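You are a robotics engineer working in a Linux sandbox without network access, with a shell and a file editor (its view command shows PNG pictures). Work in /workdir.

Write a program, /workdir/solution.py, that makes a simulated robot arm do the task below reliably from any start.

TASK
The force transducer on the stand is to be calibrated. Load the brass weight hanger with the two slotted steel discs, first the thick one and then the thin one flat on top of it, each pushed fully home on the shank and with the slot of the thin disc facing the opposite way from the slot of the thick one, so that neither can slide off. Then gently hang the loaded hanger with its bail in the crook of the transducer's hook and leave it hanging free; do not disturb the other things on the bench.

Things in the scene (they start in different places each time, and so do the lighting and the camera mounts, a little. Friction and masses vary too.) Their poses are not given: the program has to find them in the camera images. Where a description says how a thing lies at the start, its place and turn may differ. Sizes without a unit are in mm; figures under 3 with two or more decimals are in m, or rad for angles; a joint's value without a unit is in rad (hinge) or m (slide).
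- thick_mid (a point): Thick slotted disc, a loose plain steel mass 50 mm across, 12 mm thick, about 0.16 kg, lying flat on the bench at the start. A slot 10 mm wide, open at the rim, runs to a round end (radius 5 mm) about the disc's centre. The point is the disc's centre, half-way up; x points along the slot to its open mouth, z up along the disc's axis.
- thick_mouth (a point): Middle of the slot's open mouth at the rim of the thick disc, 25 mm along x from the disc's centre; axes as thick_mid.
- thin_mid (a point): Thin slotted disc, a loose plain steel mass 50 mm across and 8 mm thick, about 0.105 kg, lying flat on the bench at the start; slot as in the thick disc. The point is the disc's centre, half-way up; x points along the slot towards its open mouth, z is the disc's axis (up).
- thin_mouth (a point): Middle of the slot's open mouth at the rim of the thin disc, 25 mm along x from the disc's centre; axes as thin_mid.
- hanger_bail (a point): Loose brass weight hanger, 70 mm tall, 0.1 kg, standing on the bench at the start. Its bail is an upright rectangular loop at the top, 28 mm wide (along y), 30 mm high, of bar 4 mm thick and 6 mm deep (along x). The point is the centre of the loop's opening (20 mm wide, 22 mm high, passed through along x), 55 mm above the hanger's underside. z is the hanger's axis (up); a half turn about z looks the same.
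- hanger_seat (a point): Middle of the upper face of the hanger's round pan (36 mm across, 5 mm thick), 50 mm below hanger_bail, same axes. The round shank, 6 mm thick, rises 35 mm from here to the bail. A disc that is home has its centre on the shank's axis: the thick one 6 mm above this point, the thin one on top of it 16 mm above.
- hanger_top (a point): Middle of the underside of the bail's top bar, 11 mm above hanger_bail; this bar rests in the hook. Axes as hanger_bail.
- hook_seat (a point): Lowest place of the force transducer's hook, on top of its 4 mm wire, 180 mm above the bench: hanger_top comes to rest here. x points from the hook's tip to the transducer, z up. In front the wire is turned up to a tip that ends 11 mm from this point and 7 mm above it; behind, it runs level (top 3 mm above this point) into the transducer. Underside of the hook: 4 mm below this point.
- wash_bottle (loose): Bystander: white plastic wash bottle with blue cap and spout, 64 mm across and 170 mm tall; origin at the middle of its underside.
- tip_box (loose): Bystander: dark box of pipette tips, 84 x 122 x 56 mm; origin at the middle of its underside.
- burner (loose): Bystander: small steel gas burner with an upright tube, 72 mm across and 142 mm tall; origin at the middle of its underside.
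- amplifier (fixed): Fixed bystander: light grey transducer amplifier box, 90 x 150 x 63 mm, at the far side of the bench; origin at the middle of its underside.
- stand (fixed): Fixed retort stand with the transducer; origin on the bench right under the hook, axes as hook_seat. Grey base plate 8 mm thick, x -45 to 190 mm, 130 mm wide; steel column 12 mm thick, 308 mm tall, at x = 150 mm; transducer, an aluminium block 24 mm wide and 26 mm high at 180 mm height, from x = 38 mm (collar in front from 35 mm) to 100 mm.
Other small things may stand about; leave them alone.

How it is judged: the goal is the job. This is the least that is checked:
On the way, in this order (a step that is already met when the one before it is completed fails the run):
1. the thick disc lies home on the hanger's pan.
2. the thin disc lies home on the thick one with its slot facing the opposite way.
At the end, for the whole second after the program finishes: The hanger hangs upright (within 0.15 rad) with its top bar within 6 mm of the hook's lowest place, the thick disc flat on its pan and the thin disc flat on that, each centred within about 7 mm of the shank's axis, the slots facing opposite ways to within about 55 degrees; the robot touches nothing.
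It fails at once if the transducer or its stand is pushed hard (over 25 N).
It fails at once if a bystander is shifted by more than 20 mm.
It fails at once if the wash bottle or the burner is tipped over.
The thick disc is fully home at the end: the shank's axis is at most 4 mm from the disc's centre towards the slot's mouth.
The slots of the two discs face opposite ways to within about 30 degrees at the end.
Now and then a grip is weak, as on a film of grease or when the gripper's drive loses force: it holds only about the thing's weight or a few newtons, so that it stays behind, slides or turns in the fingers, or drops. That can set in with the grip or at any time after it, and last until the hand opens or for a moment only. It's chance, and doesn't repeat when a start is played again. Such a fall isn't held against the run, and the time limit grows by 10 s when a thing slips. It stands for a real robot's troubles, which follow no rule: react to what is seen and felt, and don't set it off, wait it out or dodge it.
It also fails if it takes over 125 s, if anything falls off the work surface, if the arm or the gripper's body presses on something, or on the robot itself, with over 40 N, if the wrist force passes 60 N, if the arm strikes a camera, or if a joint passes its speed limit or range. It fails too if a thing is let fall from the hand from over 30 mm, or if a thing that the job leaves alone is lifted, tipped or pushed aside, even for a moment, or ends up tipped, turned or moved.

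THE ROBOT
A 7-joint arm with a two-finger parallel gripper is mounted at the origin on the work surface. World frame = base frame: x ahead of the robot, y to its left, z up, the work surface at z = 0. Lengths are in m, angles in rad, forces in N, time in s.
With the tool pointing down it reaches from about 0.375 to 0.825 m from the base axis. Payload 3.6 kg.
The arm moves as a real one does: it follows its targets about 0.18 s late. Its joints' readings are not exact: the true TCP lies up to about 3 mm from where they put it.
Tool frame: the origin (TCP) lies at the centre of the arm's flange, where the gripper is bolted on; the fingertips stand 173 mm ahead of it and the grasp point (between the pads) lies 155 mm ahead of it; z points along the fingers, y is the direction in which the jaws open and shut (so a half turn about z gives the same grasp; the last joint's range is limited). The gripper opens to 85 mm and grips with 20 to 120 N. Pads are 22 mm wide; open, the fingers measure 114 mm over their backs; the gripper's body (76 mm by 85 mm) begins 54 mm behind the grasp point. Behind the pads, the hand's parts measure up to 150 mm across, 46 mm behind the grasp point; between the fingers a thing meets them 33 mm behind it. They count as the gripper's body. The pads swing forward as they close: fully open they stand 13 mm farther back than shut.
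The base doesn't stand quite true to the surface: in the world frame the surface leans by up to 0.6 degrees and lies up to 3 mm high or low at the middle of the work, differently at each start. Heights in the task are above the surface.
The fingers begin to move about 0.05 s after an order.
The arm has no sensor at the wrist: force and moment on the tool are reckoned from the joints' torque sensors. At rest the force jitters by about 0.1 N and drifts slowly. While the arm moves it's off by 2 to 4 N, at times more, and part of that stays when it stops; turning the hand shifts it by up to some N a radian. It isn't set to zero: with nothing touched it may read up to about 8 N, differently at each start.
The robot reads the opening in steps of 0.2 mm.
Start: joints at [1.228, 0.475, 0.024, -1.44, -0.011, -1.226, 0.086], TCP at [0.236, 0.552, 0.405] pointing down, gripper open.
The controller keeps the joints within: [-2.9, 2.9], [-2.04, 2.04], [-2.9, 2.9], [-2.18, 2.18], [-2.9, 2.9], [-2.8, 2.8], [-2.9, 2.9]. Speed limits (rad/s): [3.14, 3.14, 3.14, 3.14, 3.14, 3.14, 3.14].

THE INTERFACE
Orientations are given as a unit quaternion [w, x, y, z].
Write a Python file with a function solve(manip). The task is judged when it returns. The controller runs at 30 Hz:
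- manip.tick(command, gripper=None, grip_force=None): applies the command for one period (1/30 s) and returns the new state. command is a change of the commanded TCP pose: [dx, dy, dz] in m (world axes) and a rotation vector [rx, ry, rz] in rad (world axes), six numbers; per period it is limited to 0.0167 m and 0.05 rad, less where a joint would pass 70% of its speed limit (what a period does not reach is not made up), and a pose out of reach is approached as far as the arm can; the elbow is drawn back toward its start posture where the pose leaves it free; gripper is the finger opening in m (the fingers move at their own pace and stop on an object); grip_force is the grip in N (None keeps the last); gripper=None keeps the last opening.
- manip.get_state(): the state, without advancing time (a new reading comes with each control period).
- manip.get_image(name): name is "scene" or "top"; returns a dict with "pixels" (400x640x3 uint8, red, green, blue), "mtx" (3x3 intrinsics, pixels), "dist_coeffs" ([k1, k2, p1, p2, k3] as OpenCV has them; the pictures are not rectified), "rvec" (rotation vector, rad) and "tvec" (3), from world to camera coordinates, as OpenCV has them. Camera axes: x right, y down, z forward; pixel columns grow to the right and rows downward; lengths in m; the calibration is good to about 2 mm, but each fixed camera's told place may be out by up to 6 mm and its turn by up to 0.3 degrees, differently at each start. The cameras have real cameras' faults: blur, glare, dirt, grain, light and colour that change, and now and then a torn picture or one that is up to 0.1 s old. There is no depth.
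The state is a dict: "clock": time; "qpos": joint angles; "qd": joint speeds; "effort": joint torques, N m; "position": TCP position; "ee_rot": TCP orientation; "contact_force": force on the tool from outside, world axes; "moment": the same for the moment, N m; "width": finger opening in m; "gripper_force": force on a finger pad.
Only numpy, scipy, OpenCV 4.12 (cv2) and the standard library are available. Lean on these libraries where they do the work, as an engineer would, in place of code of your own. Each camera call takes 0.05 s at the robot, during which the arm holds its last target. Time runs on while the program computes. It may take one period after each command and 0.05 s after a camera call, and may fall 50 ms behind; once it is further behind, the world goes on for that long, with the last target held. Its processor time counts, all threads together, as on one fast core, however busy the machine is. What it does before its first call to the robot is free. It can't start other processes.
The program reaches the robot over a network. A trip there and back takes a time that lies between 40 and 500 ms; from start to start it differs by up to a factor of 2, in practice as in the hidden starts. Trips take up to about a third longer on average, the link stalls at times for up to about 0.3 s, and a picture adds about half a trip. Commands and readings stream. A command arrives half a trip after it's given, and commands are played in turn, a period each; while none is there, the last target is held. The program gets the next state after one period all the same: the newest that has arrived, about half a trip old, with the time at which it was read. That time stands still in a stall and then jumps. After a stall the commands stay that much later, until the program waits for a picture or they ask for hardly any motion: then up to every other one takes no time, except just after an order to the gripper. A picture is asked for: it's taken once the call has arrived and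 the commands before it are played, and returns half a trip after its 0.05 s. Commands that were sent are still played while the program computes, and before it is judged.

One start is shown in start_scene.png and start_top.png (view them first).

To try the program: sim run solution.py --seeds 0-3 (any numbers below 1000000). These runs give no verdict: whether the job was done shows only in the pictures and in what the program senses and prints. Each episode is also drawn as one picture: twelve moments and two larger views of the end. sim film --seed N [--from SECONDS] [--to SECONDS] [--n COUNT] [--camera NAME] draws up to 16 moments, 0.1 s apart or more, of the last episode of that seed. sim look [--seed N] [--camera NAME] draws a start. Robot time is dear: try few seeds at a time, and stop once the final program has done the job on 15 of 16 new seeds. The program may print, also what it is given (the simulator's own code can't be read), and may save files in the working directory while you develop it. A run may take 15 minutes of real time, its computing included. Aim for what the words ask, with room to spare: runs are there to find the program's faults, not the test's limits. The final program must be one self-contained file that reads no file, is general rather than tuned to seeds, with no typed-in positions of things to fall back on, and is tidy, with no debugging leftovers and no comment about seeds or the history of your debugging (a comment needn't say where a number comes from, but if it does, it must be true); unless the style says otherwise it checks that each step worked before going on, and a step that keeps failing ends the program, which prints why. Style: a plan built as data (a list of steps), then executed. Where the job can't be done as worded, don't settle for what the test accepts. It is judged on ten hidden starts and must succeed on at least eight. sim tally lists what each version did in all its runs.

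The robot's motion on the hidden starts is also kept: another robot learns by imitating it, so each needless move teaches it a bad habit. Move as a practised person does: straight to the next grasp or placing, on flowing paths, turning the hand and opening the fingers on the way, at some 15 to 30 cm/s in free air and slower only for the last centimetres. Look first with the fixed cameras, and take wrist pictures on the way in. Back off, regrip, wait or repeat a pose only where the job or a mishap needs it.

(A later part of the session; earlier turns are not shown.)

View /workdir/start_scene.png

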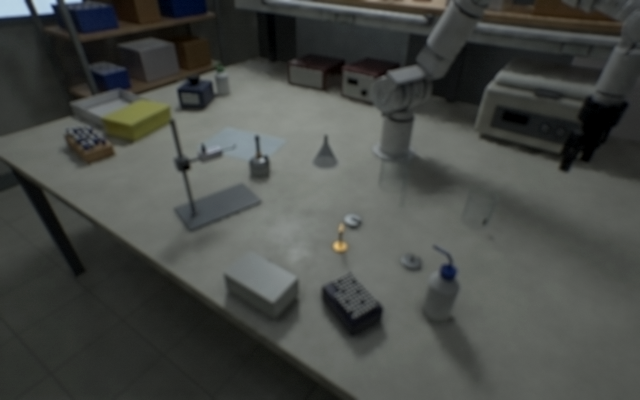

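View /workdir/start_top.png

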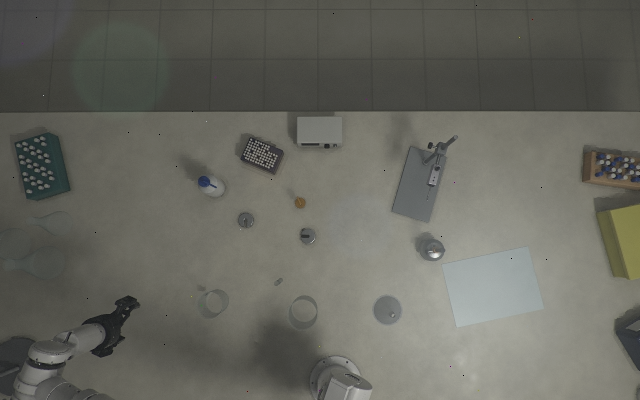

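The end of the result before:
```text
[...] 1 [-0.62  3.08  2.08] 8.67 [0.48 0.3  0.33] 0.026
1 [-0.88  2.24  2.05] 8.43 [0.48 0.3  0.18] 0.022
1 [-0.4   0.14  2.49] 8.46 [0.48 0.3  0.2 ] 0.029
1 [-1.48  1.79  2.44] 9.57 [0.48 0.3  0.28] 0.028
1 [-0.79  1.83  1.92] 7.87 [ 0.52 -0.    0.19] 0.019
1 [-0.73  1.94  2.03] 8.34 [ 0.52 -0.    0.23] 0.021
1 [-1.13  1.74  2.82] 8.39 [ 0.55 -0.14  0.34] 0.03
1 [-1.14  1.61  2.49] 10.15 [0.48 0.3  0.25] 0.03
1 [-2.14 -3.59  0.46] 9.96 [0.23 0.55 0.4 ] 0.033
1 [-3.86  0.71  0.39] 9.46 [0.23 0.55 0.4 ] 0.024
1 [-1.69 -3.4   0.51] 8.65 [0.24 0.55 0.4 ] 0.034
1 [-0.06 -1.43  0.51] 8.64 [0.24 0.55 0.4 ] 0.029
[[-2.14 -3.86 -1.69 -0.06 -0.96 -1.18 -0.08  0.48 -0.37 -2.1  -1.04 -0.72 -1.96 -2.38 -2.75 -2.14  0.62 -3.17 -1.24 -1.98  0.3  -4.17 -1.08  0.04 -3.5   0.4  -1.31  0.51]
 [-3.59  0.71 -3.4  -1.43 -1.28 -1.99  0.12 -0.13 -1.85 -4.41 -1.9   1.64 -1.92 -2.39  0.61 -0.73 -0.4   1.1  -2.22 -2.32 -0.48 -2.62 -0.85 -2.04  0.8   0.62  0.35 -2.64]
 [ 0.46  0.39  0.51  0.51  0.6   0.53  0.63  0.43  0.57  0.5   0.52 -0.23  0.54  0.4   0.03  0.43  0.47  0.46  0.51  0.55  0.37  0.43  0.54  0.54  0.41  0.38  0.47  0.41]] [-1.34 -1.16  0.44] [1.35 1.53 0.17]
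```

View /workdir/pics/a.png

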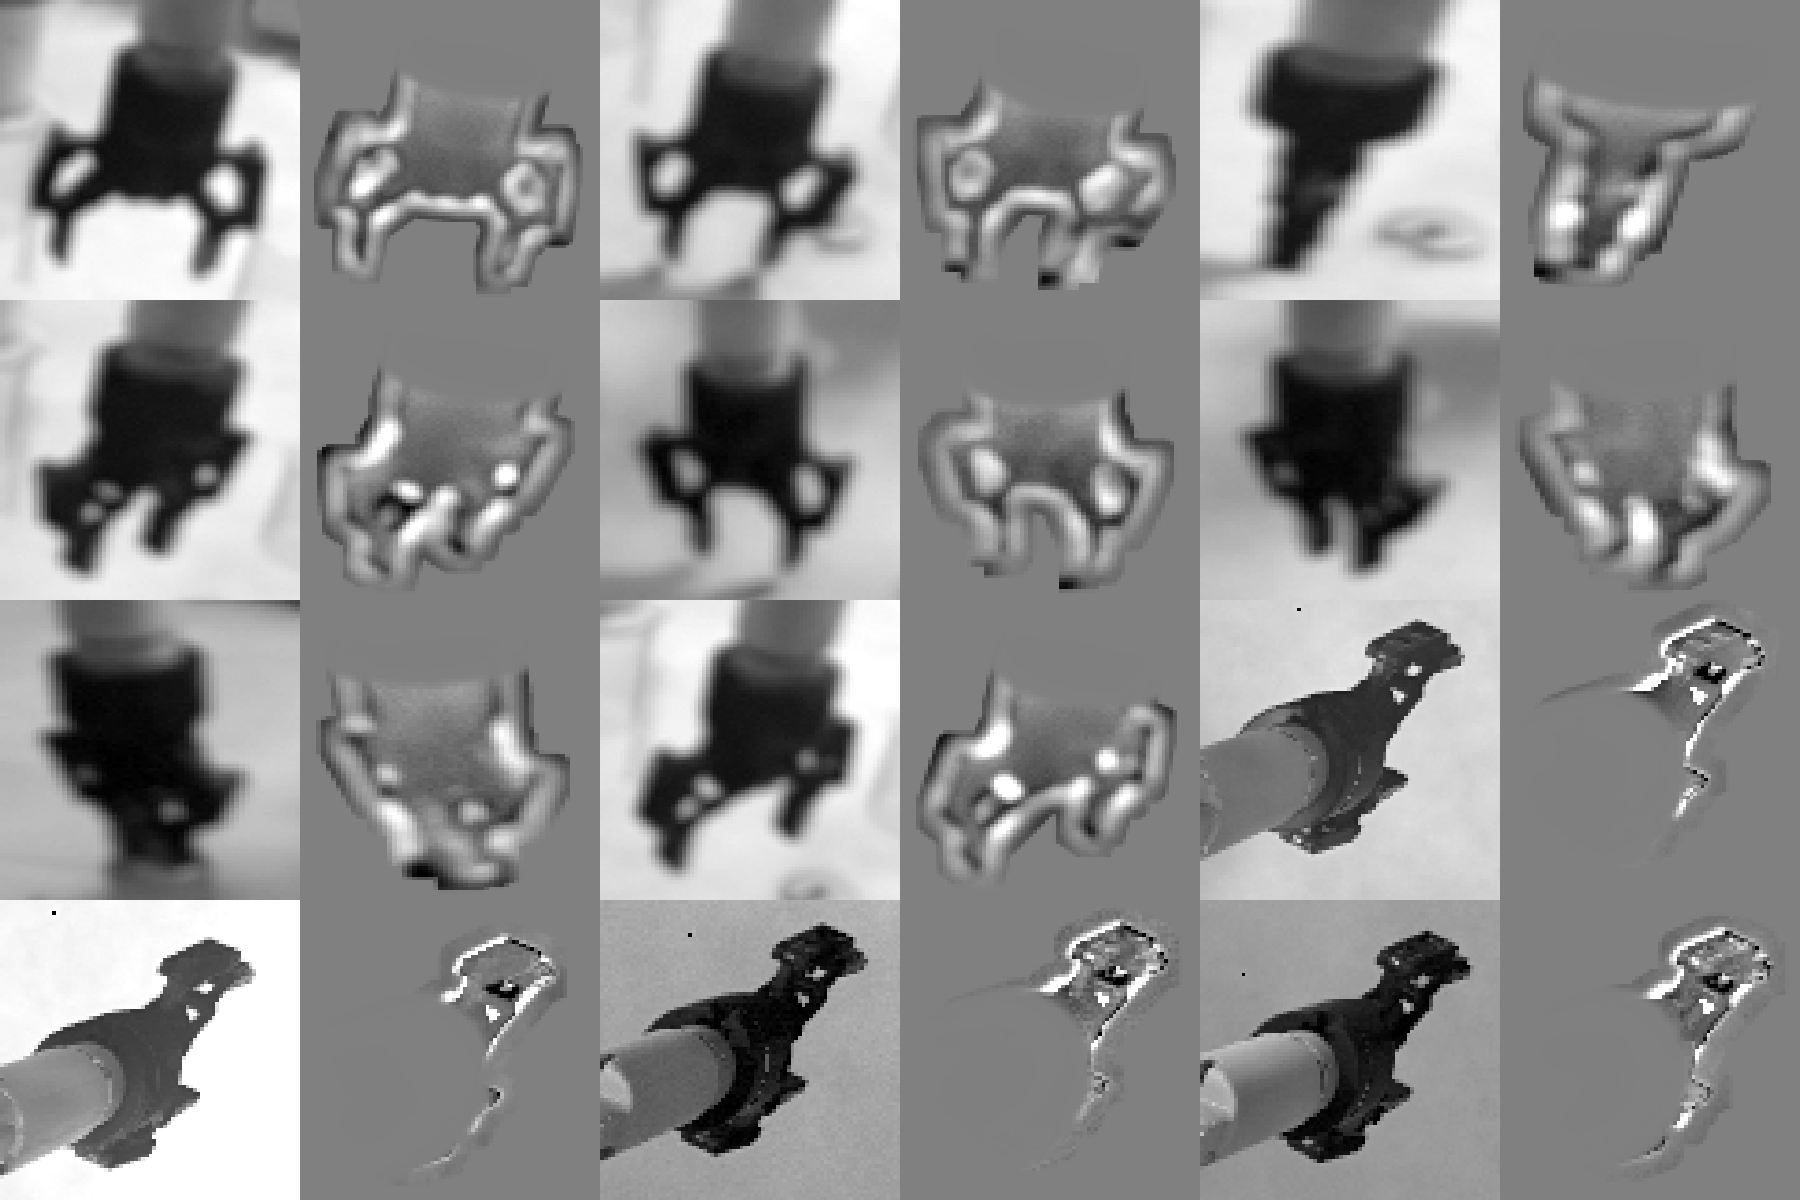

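```bash
cd /workdir; python3 - <<'E'
s=open('vis.py').read()
s=s[:s.index('def brassiness')]+s[s.index('def soft('):]
s=s.replace("[l, flat[2] ** 2,","[l, m * (1 - m), flat[2] ** 2,").replace("gam=1.0","gam=2.0")
a=s.index("    def unevenness");b=s.index("    def draw(p):\n        rim, cut, around")
s=s[:a]+'''    plan, grid = top.plan_view(around_point(xy, 0.03), height, 0.002)
    edges = edge_field(plan, 0.03)

    def flank_score(slot):
        rim, cut, _, across = disc_outline(grid, xy, slot)
        w = band(cut, 0.002) * (rim < -0.004)
        return np.sum(w * (edges * np.exp(-2j * (across + slot))).real) / w.sum()

'''+s[b:]
s=s.replace("slot = min(np.arange(0, 2 * np.pi, 0.1), key=unevenness)","slot = max(np.arange(0, 2 * np.pi, 0.04), key=flank_score)").replace("    return p, data, model\n\nRING","    return p, data, model, slot, flank_score(slot)\n\nRING")
s=s.replace("CH=[0.0005,","CH=[0.0008,")
s+='''
def around_point(xy, r):
    return xy[0] - r, xy[0] + r, xy[1] - r, xy[1] + r

def round_kernel(r):
    return cv2.getStructuringElement(cv2.MORPH_ELLIPSE, (2 * r + 1, 2 * r + 1))

def balanced(rgb):
    return rgb / np.median(rgb[::4, ::4], (0, 1))

def find_hanger(top, plan, grid):
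    c = balanced(plan)
    brass = cv2.GaussianBlur(c[..., 0] - c[..., 2], (0, 0), 1.2)
    brass -= cv2.blur(brass, (51, 51))
    score = cv2.erode(brass, round_kernel(6))
    best = np.unravel_index(score.argmax(), score.shape)
    s2=score.copy();s2[np.linalg.norm(grid-grid[best],axis=-1)<.03]=0
    rgb, uv = top.window(at(grid[best], PAN_H), 9)
    xy = top.on_plane(uv, PAN_H)
    draw = lambda p: ramps(uv) + [soft(np.linalg.norm(xy - p, axis=-1) - PAN_R, 0.002)]
    data = np.log(rgb[..., 0] + 10) - np.log(rgb[..., 2] + 10)
    return fit_layers(draw, data, grid[best], [0.001, 0.001])[0], score[best], s2.max()

def hanger_solids(base, yaw):
    bail = [block((-3, 3), ys, zs) / 1000 for ys, zs in
            (((-14, 14), (40, 44)), ((-14, 14), (66, 70)), ((-14, -10), (40, 70)), ((10, 14), (40, 70)))]
    parts = [cylinder(np.zeros(2), PAN_R, 0, PAN_H), cylinder(np.zeros(2), 0.003, PAN_H, 0.04)] + bail
    return [placed(p, base, yaw, base[2]) for p in parts]

def fit_hanger(scene, xy):
    base = at(xy, 0)
    rgb, uv = scene.window(cylinder(xy, PAN_R, 0, 0.07), 10)
    data, flat = (rgb / 100) ** 2, ramps(uv)
    c = balanced(rgb)
    brass = cv2.GaussianBlur((c[..., 0] - c[..., 2])/c.sum(2), (0, 0), 2)
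    guess = np.array(cv2.minMaxLoc(brass)[3]) + uv[0, 0] - scene.project(at(xy, PAN_H / 2))
    pan, shank = hanger_solids(base, 0)[:2]
    stem = silhouette(scene, uv, [shank], 0)
    face = silhouette(scene, uv, [pan[len(RING):]], 0)
    fixed = [face * (1 - stem), silhouette(scene, uv, [pan], 0) - face, stem]
    weight = shifted(silhouette(scene, uv, [cylinder(xy, 0.03, 0, 0.075)], 1), guess)

    def masks(yaw):
        bail = hanger_solids(base, yaw)[2:]
        upper = silhouette(scene, uv, [b[1::2] for b in bail[:2]], 0)
        return np.dstack(fixed + [silhouette(scene, uv, bail, 0) - upper, upper])

    def draw(m, p):
        m = cv2.GaussianBlur(m, (0, 0), max(p[2], 0.3))
        return flat + [shifted(m[..., i], p[:2]) for i in range(m.shape[2])]

    turns = np.arange(0, np.pi, np.pi / 24)
    bank = [masks(a) for a in turns]
    mean = np.mean(bank, 0)
    p = fit_layers(lambda p: draw(mean, p), data, [*guess, 1.6], [1, 1, 0.3], weight, 1)[0]
    for _ in range(2):
        cost = np.array([np.sum(regress(draw(m, p), data, weight)[0] ** 2) for m in bank])
        k = cost.argmin()
        p, _, model = fit_layers(lambda p: draw(bank[k], p), data, p, [1, 1, 0.3], weight, 1)
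    a, b, c = cost[k - 1], cost[k], cost[(k + 1) % len(cost)]
    yaw = turns[k] + turns[1] * 0.5 * (a - c) / (a - 2 * b + c)
    return p, yaw, data, model, cost / b

def gauge_disc(scene, xy, slot, guess, blur, hidden):
    rgb, uv = scene.window(cylinder(xy, DISC_R, 0, THICK), 9)
    data, flat = (rgb / 100) ** 2, ramps(uv)
    weight = shifted(silhouette(scene, uv, [cylinder(xy, 0.04, -0.004, 0.014)], 1) * (1 - silhouette(scene, uv, hidden, 1)), guess)
    rays = scene.rays(uv - guess)
    rays = rays[..., :2] / rays[..., 2:]
    side = unit(np.arctan2(*(scene.eye[:2] - xy)[::-1]) + np.pi / 2)
    level = lambda z: scene.eye[:2] + rays * (z - scene.eye[2])

    def draw(p):
        d = [np.maximum(*disc_outline(level(z), p[:2], slot)[:2]) for z in np.linspace(p[2], 0, 4)]
        face, whole = soft(d[0], 0.002), soft(np.min(d, 0), 0.002)
        s = (level(p[2] / 2) - p[:2]) @ side / DISC_R
        halo = soft(np.linalg.norm(level(0) - p[:2], axis=-1) - 0.03, 0.008) * (1 - whole)
        return flat + [cv2.GaussianBlur(m, (0, 0), blur) for m in
                       [face, face * s, halo] + [(whole - face) * s ** k for k in range(3)]]

    p, shades, model = fit_layers(draw, data, [*xy, 0.01], [0.001, 0.001, 0.001], weight, 1, 12)
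    seen = 1 - silhouette(scene, uv, hidden, 0)[silhouette(scene, uv, [cylinder(xy, DISC_R, 0, THICK)], 0) > 0.5].mean()
    return p, seen, shades

def halo_depth(top, xy):
    rgb, uv = top.window(at(xy, 0), 18)
    g, f = np.log(rgb.mean(2) + 1), ramps(uv)
    r = np.linalg.norm(top.on_plane(uv, 0.005) - xy, axis=-1)
    layers = f + [f[1] ** 2, f[2] ** 2, f[1] * f[2], f[2] ** 3]
    outer = (r > 0.044) & (r < 0.06)
    w = outer * 1.0
    for _ in range(3):
        dark = np.tensordot(regress(layers, g, w)[1][:, 0], layers, 1) - g
        w = outer / np.sqrt(1 + (dark / 0.02) ** 2)
    return np.mean([np.median(dark[(r > a) & (r < a + 0.002)]) for a in np.arange(0.028, 0.039, 0.002)]), np.mean(dark[(r>.028)&(r<.04)].clip(-.1,.5))

def find_bystanders(top, plan, grid, z):
    c = cv2.GaussianBlur(balanced(plan), (0, 0), 0.8)
    lifted = lambda xy, h: top.eye[:2] + (xy - top.eye[:2]) * (top.eye[2] - h) / (top.eye[2] - z)
    blue = c[..., 2] - c[..., :2].mean(2)
    core = cv2.GaussianBlur(cv2.erode(blue, round_kernel(4)), (0, 0), 3)
    best = np.unravel_index(core.argmax(), core.shape)
    near = np.linalg.norm(grid - grid[best], axis=-1)
    tinted = blue > 0.4 * blue[best]
    cap = lifted(grid[tinted & (near < 0.024)].mean(0), 0.135)
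    spout = lifted(grid[tinted & (near > 0.025) & (near < 0.09) & (c[...,2]>.7)], 0.16)[::4]
    grey = c.mean(2)
    rough = cv2.blur(np.abs(grey - cv2.blur(grey, (5, 5))), (25, 25))
    middle = np.unravel_index(rough.argmax(), rough.shape)
    close = np.linalg.norm(grid - grid[middle], axis=-1) < 0.1
    dark = ((grey < np.mean(np.percentile(grey[close], [3, 70]))*.93) & close).astype(np.uint8)
    dark |= (rough > 0.75 * rough.max()).astype(np.uint8)
    dark = cv2.morphologyEx(cv2.morphologyEx(dark, cv2.MORPH_CLOSE, round_kernel(8)), cv2.MORPH_OPEN, round_kernel(4))
    labels = cv2.connectedComponents(dark)[1]
    box = cv2.boxPoints(cv2.minAreaRect(lifted(grid[labels == labels[middle]], 0.028).astype(np.float32)))
    return cap, spout, box

PLATE = np.array([[-0.045, -0.065], [0.19, -0.065], [0.19, 0.065], [-0.045, 0.065]])

def find_stand(top, plan, grid):
    g = cv2.resize(np.log(np.maximum(plan.mean(2), 0) + 10), None, fx=0.5, fy=0.5, interpolation=cv2.INTER_AREA)
    g = cv2.GaussianBlur(g, (0, 0), 1)
    slope = np.dstack(np.gradient(g))
    slope /= np.linalg.norm(slope, axis=2, keepdims=True) + 0.02
    points, normals = [], []
    for a, b in zip(PLATE, np.roll(PLATE, -1, 0)):
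        length = np.linalg.norm(b - a)
        for t in np.arange(0.008, length - 0.006, 0.003) / length:
            points.append(a + t * (b - a))
            normals.append(np.array([b[1] - a[1], a[0] - b[0]]) / length)
    points, normals = at(points, 0), at(normals, 0)
    found = []
    for yaw in np.arange(-0.8, 0.81, 0.05):
        kernel = np.zeros((105, 105, 2), np.float32)
        i, j = np.round(placed(points, [0, 0], yaw)[:, :2] / 0.004).astype(int).T + 52
        kernel[i, j] = placed(normals, [0, 0], yaw)[:, :2]
        score = sum(cv2.filter2D(slope[..., k], -1, kernel[..., k], borderType=cv2.BORDER_CONSTANT) for k in (0, 1)) / np.linalg.norm(kernel,axis=2).sum()
        i, j = np.unravel_index(score.argmax(), score.shape)
        found.append((score[i, j], *grid[2 * i, 2 * j] + 0.001, yaw))
    quality, *pose = max(found)
    pose, grey = np.array(pose), top.rgb.mean(2)
    for reach in (0.008, 0.005):
        p, n = placed(points, pose, pose[2], 0.008), placed(normals, [0, 0], pose[2])
        p[np.sum(n * (top.eye - p), 1) > 0, 2] = 0.0
        t = np.arange(-reach, reach, 0.00025)
        uv = top.project(p[:, None] + t[:, None] * n[:, None])
        profile = ndimage.map_coordinates(grey, [uv[..., 1], uv[..., 0]], order=1)
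        edge = t[ndimage.gaussian_filter1d(profile, 6, axis=1, order=1, mode="nearest").argmax(1)]
        arm = p[:, :2] - pose[:2]
        a = np.column_stack([n[:, :2], arm[:, 0] * n[:, 1] - arm[:, 1] * n[:, 0], np.ones(len(n))])
        r = optimize.least_squares(lambda x: a @ x - edge, np.zeros(4), lambda x: a, loss="cauchy", f_scale=0.0007)
        pose += r.x[:3]
    return pose, quality, r.x[3], np.median(np.abs(r.fun))
'''
open('vis.py','w').write(s)
E
cat > t3.py <<'E'
from vis import *
import pickle,time
np.set_printoptions(precision=2,suppress=True,linewidth=200)
T=[];U=[]
for s in range(28):
    d=pickle.load(open(f'data/s{s}.pkl','rb'));top=Photo(d['top'][:3]);sc=Photo(d['scene'][:2]);t=[time.time()]
    plan,grid=top.plan_view(BENCH,.008,.002);t.append(time.time())
    h,a,b=find_hanger(top,plan,grid);t.append(time.time())
    p,yaw,da,mo,cost=fit_hanger(sc,h);t.append(time.time())
    cap,spout,box=find_bystanders(top,plan,grid,.008);t.append(time.time())
    st,q,gr,med=find_stand(top,plan,grid);t.append(time.time())
    o=''
    for c,_ in disc_candidates(top,2):
        r=fit_disc(top,c);dp=r[0]
        g,seen,sh=gauge_disc(sc,dp[:2],dp[2],p[:2],p[2],[cylinder(cap,.04,0,.11),cylinder(cap,.025,0,.155),cylinder(h,.025,0,.08)]+[cylinder(x,.012,.15,.175) for x in spout])
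        o+=f' | dslot {np.degrees(wrap(dp[2]-r[3])):4.0f} {r[4]:.2f} h {g[2]*1000:5.1f} seen {seen:.1f} halo {np.array(halo_depth(top,dp[:2])).round(3)*1000}'
    print(f'{s:2} hang {a:.2f} {b:.2f}',p,f'stand {st[2]:.2f} {q:.2f} {gr*1e3:.1f} {med*1e3:.1f}',o)
    im=cv2.resize(top.rgb[...,::-1].astype(np.uint8),None,fx=3,fy=3,interpolation=2);P=lambda x:np.round((top.project(x)+.5)*3-.5).astype(np.int32)
    cv2.polylines(im,[P(at(box,.056)),P(placed(at(PLATE,.008),st,st[2])),P(at(cap+.032*RING,0))],True,(0,255,0),2)
    for x in P(at(spout,.16)):cv2.circle(im,x,3,(0,0,255),-1)
    U.append(cv2.resize(im[300:840,450:1500],(480,247),interpolation=3))
    hp=top.plan_view(around_point(h,.03),.069,.0004)[0][::-1,::-1,::-1];hp=((hp-hp.min())/np.ptp(hp)*255).astype(np.uint8)[:150,:150].copy()
    for sg in(1,-1):
        e=unit(yaw+np.pi/2)[::-1]*sg;cv2.line(hp,(75+50*e).astype(int),(75+72*e).astype(int),(0,0,255))
    T.append(np.hstack([hp]+[cv2.resize(np.clip((np.sqrt(x.clip(0)/np.median(da))-1)*300+160,0,255).astype(np.uint8)[...,::-1],(110,150),interpolation=2) for x in(da,mo)]))
print(np.diff(t))
cv2.imwrite('pics/a.png',np.vstack([np.hstack(T[i:i+4]) for i in range(0,28,4)]))
cv2.imwrite('pics/b.png',np.vstack([np.hstack(U[i:i+4]) for i in range(0,28,4)]))
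E
OMP_NUM_THREADS=1 python3 t3.py
```

View /workdir/pics/a.png

View /workdir/pics/b.png

```text
 0 hang 0.15 0.06 [ 0.8  -3.82  1.75] stand 0.10 0.66 1.2 0.6  | dslot   -5 0.69 h  15.7 seen 1.0 halo [59. 73.] | dslot   -4 0.39 h  11.5 seen 0.1 halo [35. 36.]
 1 hang 0.30 0.03 [-4.    0.7   1.88] stand -0.03 0.84 -0.2 0.4  | dslot   11 0.33 h  15.5 seen 1.0 halo [80. 77.] | dslot   -5 0.55 h  14.2 seen 1.0 halo [52. 51.]
 2 hang 0.36 0.08 [ 2.17 -0.52  1.74] stand 0.31 0.68 1.1 0.9  | dslot   -5 0.69 h   2.8 seen 0.0 halo [72. 74.] | dslot   -9 0.59 h  12.5 seen 1.0 halo [87. 92.]
 3 hang 0.38 0.05 [0.67 2.39 2.41] stand 0.04 0.74 1.0 0.5  | dslot    5 0.58 h  12.4 seen 1.0 halo [73. 92.] | dslot   -2 0.44 h   8.9 seen 1.0 halo [53. 50.]
 4 hang 0.35 0.08 [-0.24 -1.11  1.9 ] stand 0.13 0.68 0.6 0.7  | dslot    8 0.37 h  12.8 seen 1.0 halo [80. 78.] | dslot   10 0.27 h   0.3 seen 1.0 halo [60. 60.]
 5 hang 0.30 0.03 [-1.83 -0.45  1.55] stand -0.13 0.84 -0.1 0.6  | dslot    7 0.16 h  13.1 seen 1.0 halo [64. 70.] | dslot    7 0.43 h   9.5 seen 1.0 halo [51. 53.]
 6 hang 0.43 0.03 [-0.67  0.23  1.52] stand -0.27 0.74 0.8 0.6  | dslot    5 0.62 h   7.7 seen 1.0 halo [90. 92.] | dslot   13 0.44 h   1.9 seen 1.0 halo [55. 60.]
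 7 hang 0.34 0.03 [ 2.13 -1.11  2.17] stand 0.37 0.78 0.5 0.5  | dslot  -14 0.50 h   7.5 seen 1.0 halo [66. 70.] | dslot    6 0.70 h  13.1 seen 1.0 halo [ 83. 100.]
 8 hang 0.32 0.04 [-0.    2.09  1.88] stand -0.21 0.77 0.3 0.5  | dslot  -10 0.50 h   6.3 seen 1.0 halo [54. 54.] | dslot    8 0.68 h  15.0 seen 1.0 halo [75. 85.]
 9 hang 0.32 0.04 [ 1.26 -1.29  1.53] stand -0.12 0.76 0.7 0.7  | dslot   -1 0.64 h  15.8 seen 1.0 halo [65. 74.] | dslot   -9 0.57 h   9.0 seen 1.0 halo [55. 52.]
10 hang 0.41 0.08 [0.87 0.4  1.61] stand -0.32 0.80 0.2 0.5  | dslot   -1 0.67 h  12.7 seen 1.0 halo [100.  96.] | dslot   -2 0.20 h  14.6 seen 1.0 halo [59. 62.]
11 hang 0.20 0.06 [-1.75  1.82  1.86] stand -0.19 0.75 0.3 0.7  | dslot   -8 0.16 h   3.8 seen 1.0 halo [47. 43.] | dslot  -16 0.47 h   6.7 seen 1.0 halo [39. 38.]
12 hang 0.36 0.11 [-1.07  0.56  1.58] stand 0.02 0.66 0.8 0.6  | dslot    4 0.61 h  11.4 seen 1.0 halo [82. 94.] | dslot    2 0.43 h   9.5 seen 1.0 halo [65. 65.]
13 hang 0.32 0.02 [ 0.91 -1.85  1.63] stand 0.07 0.78 0.5 0.7  | dslot    1 0.77 h  13.2 seen 1.0 halo [79. 79.] | dslot   -2 0.73 h  10.2 seen 1.0 halo [58. 57.]
14 hang 0.34 0.04 [-0.88  0.64  1.58] stand -0.01 0.72 0.7 0.4  | dslot    7 0.47 h   7.8 seen 1.0 halo [67. 66.] | dslot   -2 0.62 h  10.7 seen 1.0 halo [95. 96.]
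15 hang 0.26 0.03 [-0.46  0.97  1.8 ] stand -0.13 0.56 0.2 0.6  | dslot   -3 0.57 h   7.5 seen 1.0 halo [64. 60.] | dslot   10 0.57 h  13.0 seen 1.0 halo [72. 75.]
16 hang 0.39 0.10 [2.98 3.33 1.71] stand 0.19 0.75 1.3 0.6  | dslot  -11 0.34 h   8.8 seen 1.0 halo [49. 49.] | dslot  -13 0.41 h  31.1 seen 1.0 halo [78. 79.]
17 hang 0.39 0.04 [-4.31  1.35  1.51] stand -0.05 0.82 0.2 0.7  | dslot    8 0.59 h  13.5 seen 1.0 halo [71. 73.] | dslot  -12 0.57 h   7.4 seen 1.0 halo [50. 48.]
18 hang 0.37 0.05 [0.27 0.76 1.73] stand 0.11 0.75 0.4 0.6  | dslot   -4 0.27 h  14.9 seen 1.0 halo [69. 73.] | dslot   -0 0.36 h   0.4 seen 1.0 halo [54. 56.]
19 hang 0.33 0.04 [ 0.13 -2.51  1.82] stand -0.06 0.65 -0.1 0.7  | dslot   11 0.34 h  11.9 seen 1.0 halo [77. 82.] | dslot   -1 0.52 h   6.9 seen 1.0 halo [69. 68.]
20 hang 0.25 0.11 [0.92 0.39 1.98] stand 0.05 0.76 0.7 0.5  | dslot   -6 0.60 h   3.2 seen 1.0 halo [69. 73.] | dslot  -13 0.48 h   0.4 seen 1.0 halo [66. 64.]
21 hang 0.35 0.03 [-0.61 -2.94  1.74] stand -0.08 0.81 0.5 0.6  | dslot    5 0.51 h   9.1 seen 1.0 halo [56. 53.] | dslot   -5 0.53 h  14.7 seen 1.0 halo [68. 74.]
22 hang 0.22 0.06 [2.41 0.32 1.81] stand 0.05 0.74 0.9 0.6  | dslot    5 0.54 h   9.9 seen 1.0 halo [85. 92.] | dslot   -2 0.63 h  10.7 seen 1.0 halo [54. 55.]
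23 hang 0.35 0.06 [ 2.87 -0.56  1.58] stand 0.12 0.66 1.2 0.6  | dslot   10 0.61 h  10.7 seen 1.0 halo [88. 93.] | dslot    6 0.48 h   8.9 seen 1.0 halo [65. 57.]
24 hang 0.29 0.04 [-3.36 -0.25  1.62] stand -0.43 0.82 -0.0 0.5  | dslot    8 0.66 h  12.7 seen 1.0 halo [81. 88.] | dslot   -2 0.70 h   9.6 seen 1.0 halo [69. 66.]
25 hang 0.37 0.03 [-0.5   0.08  1.62] stand -0.18 0.53 0.6 0.6  | dslot  -11 0.49 h   6.5 seen 1.0 halo [57. 58.] | dslot   14 0.40 h  10.9 seen 1.0 halo [82. 93.]
26 hang 0.32 0.03 [-0.64  3.29  1.61] stand -0.17 0.73 -0.1 0.6  | dslot    5 0.64 h  21.5 seen 1.0 halo [80. 81.] | dslot   11 0.16 h   1.1 seen 1.0 halo [71. 63.]
27 hang 0.36 0.07 [2.19 1.13 1.83] stand -0.06 0.73 0.2 0.7  | dslot    5 0.63 h   7.0 seen 1.0 halo [68. 74.] | dslot    5 0.64 h  12.5 seen 1.0 halo [78. 92.]
[0.01 0.01 0.07 0.02 0.15]
```

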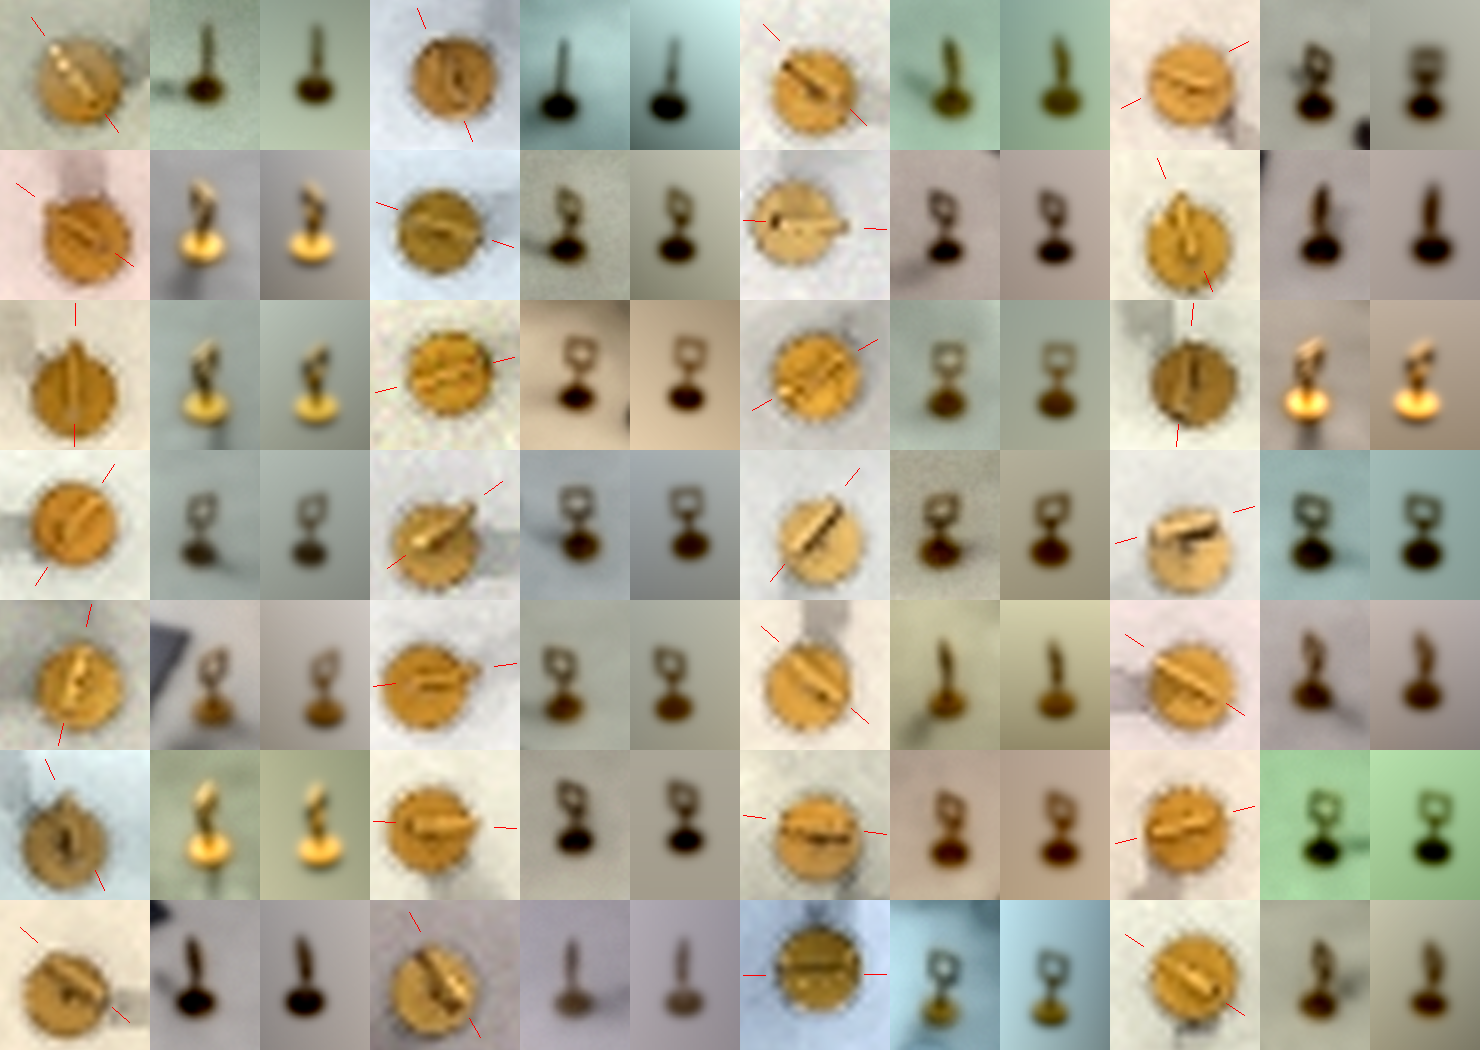

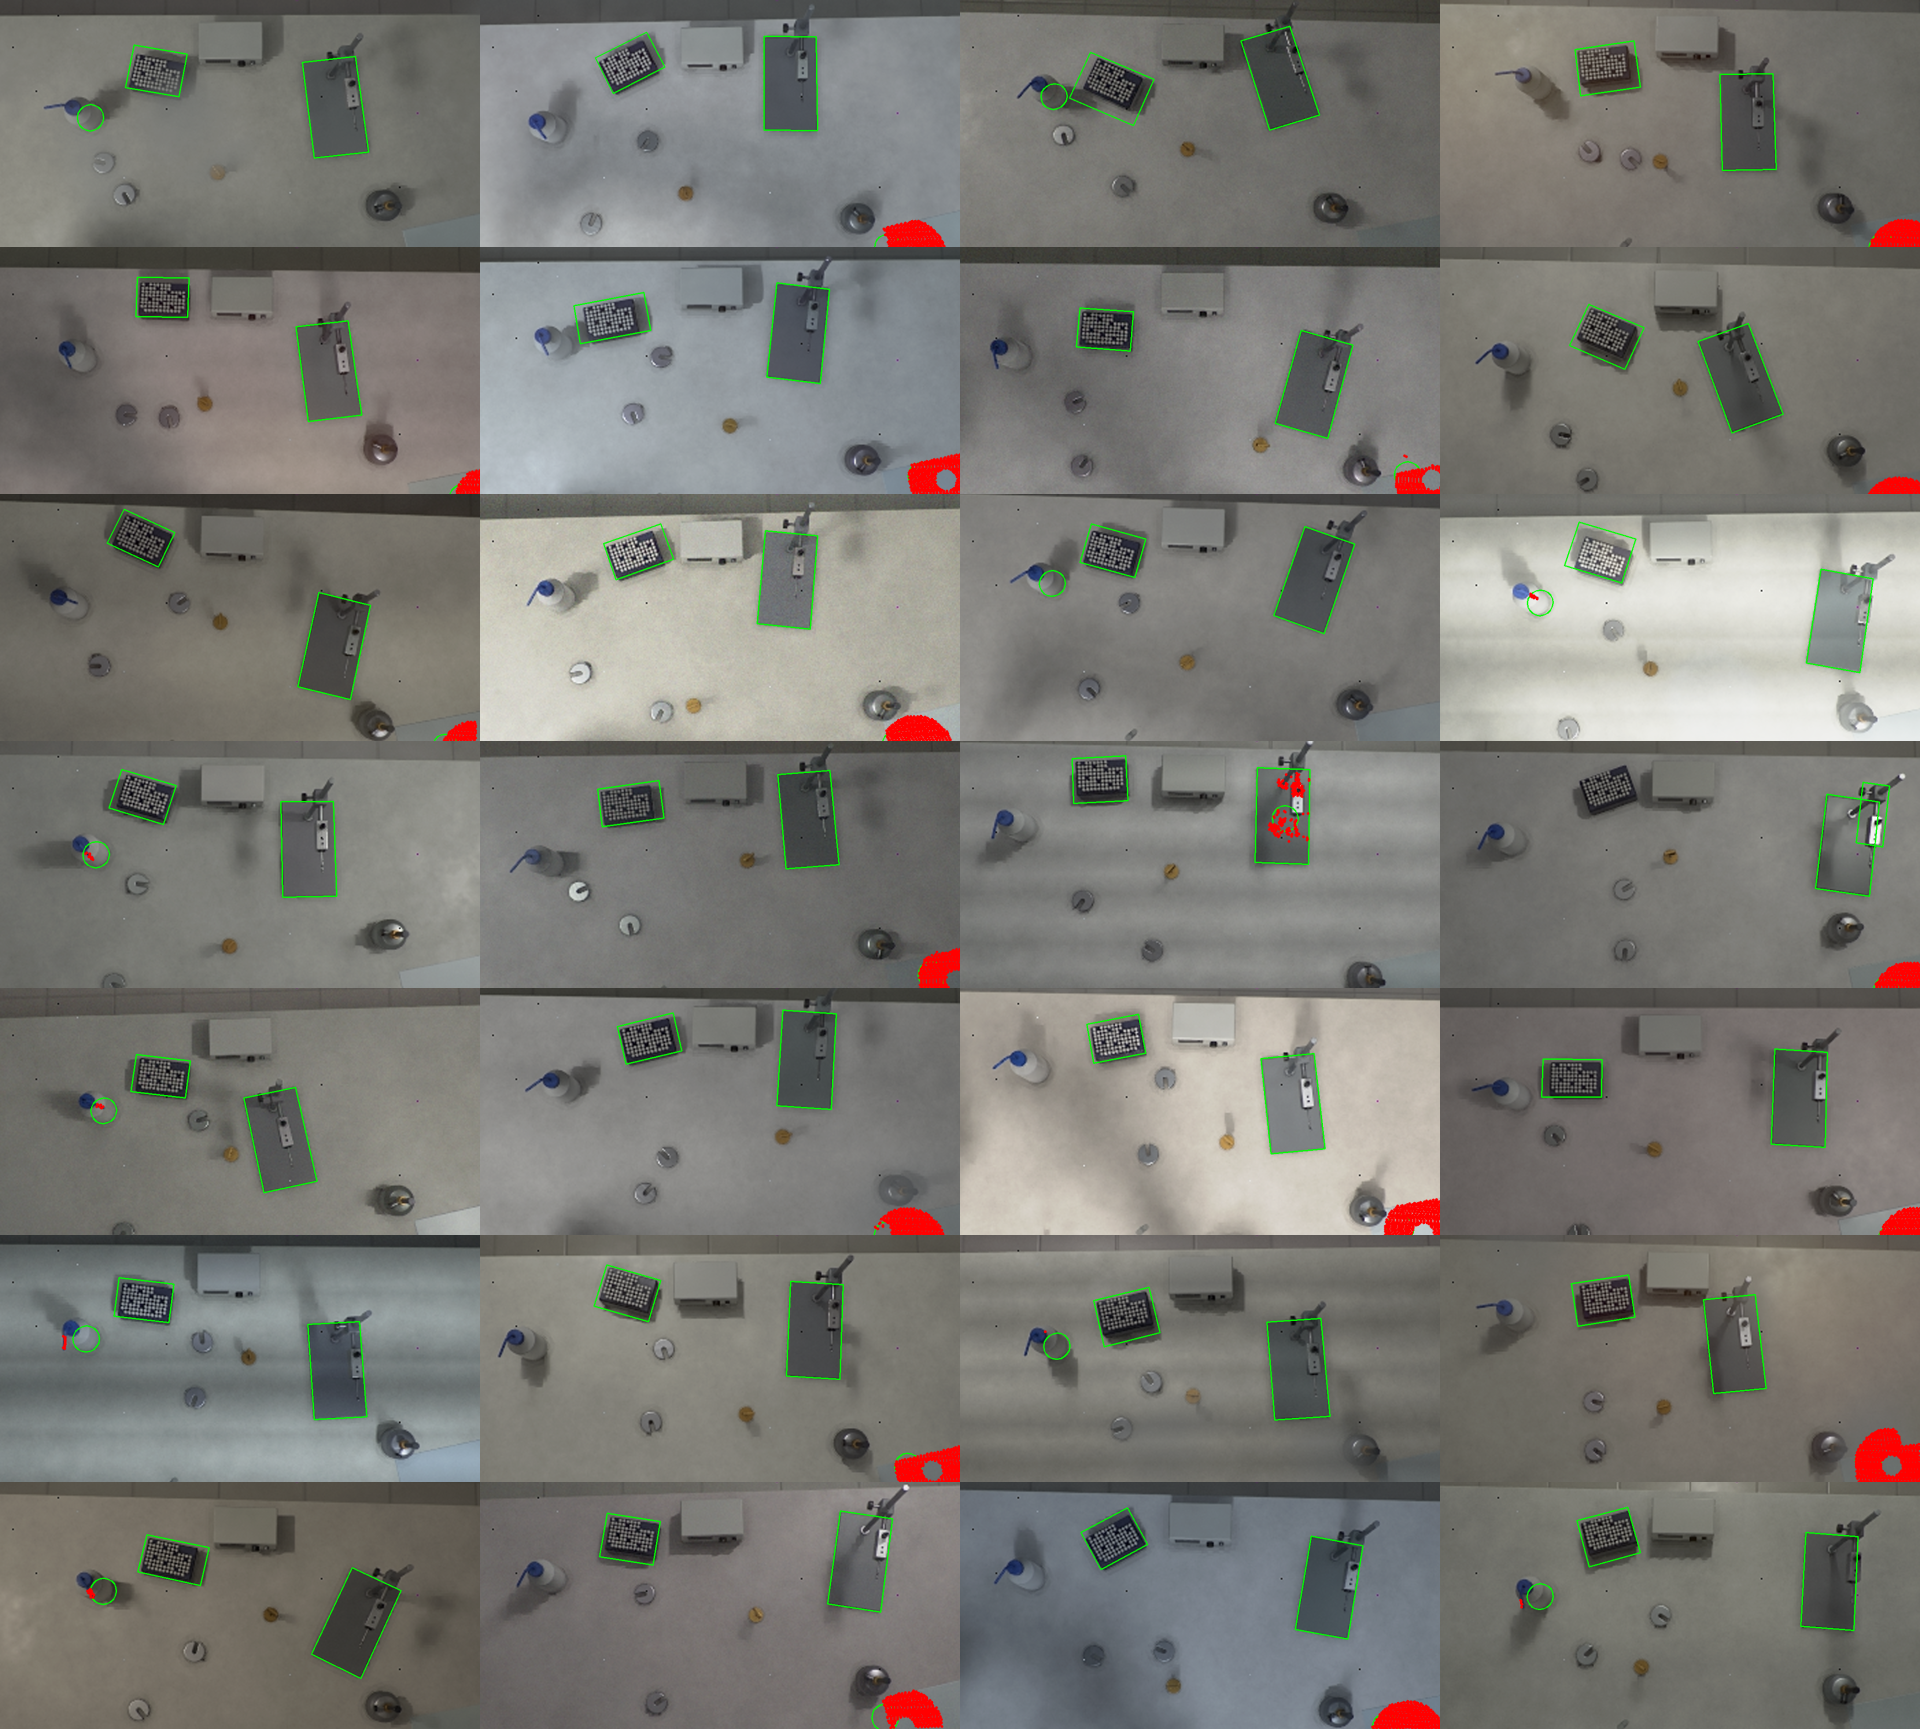

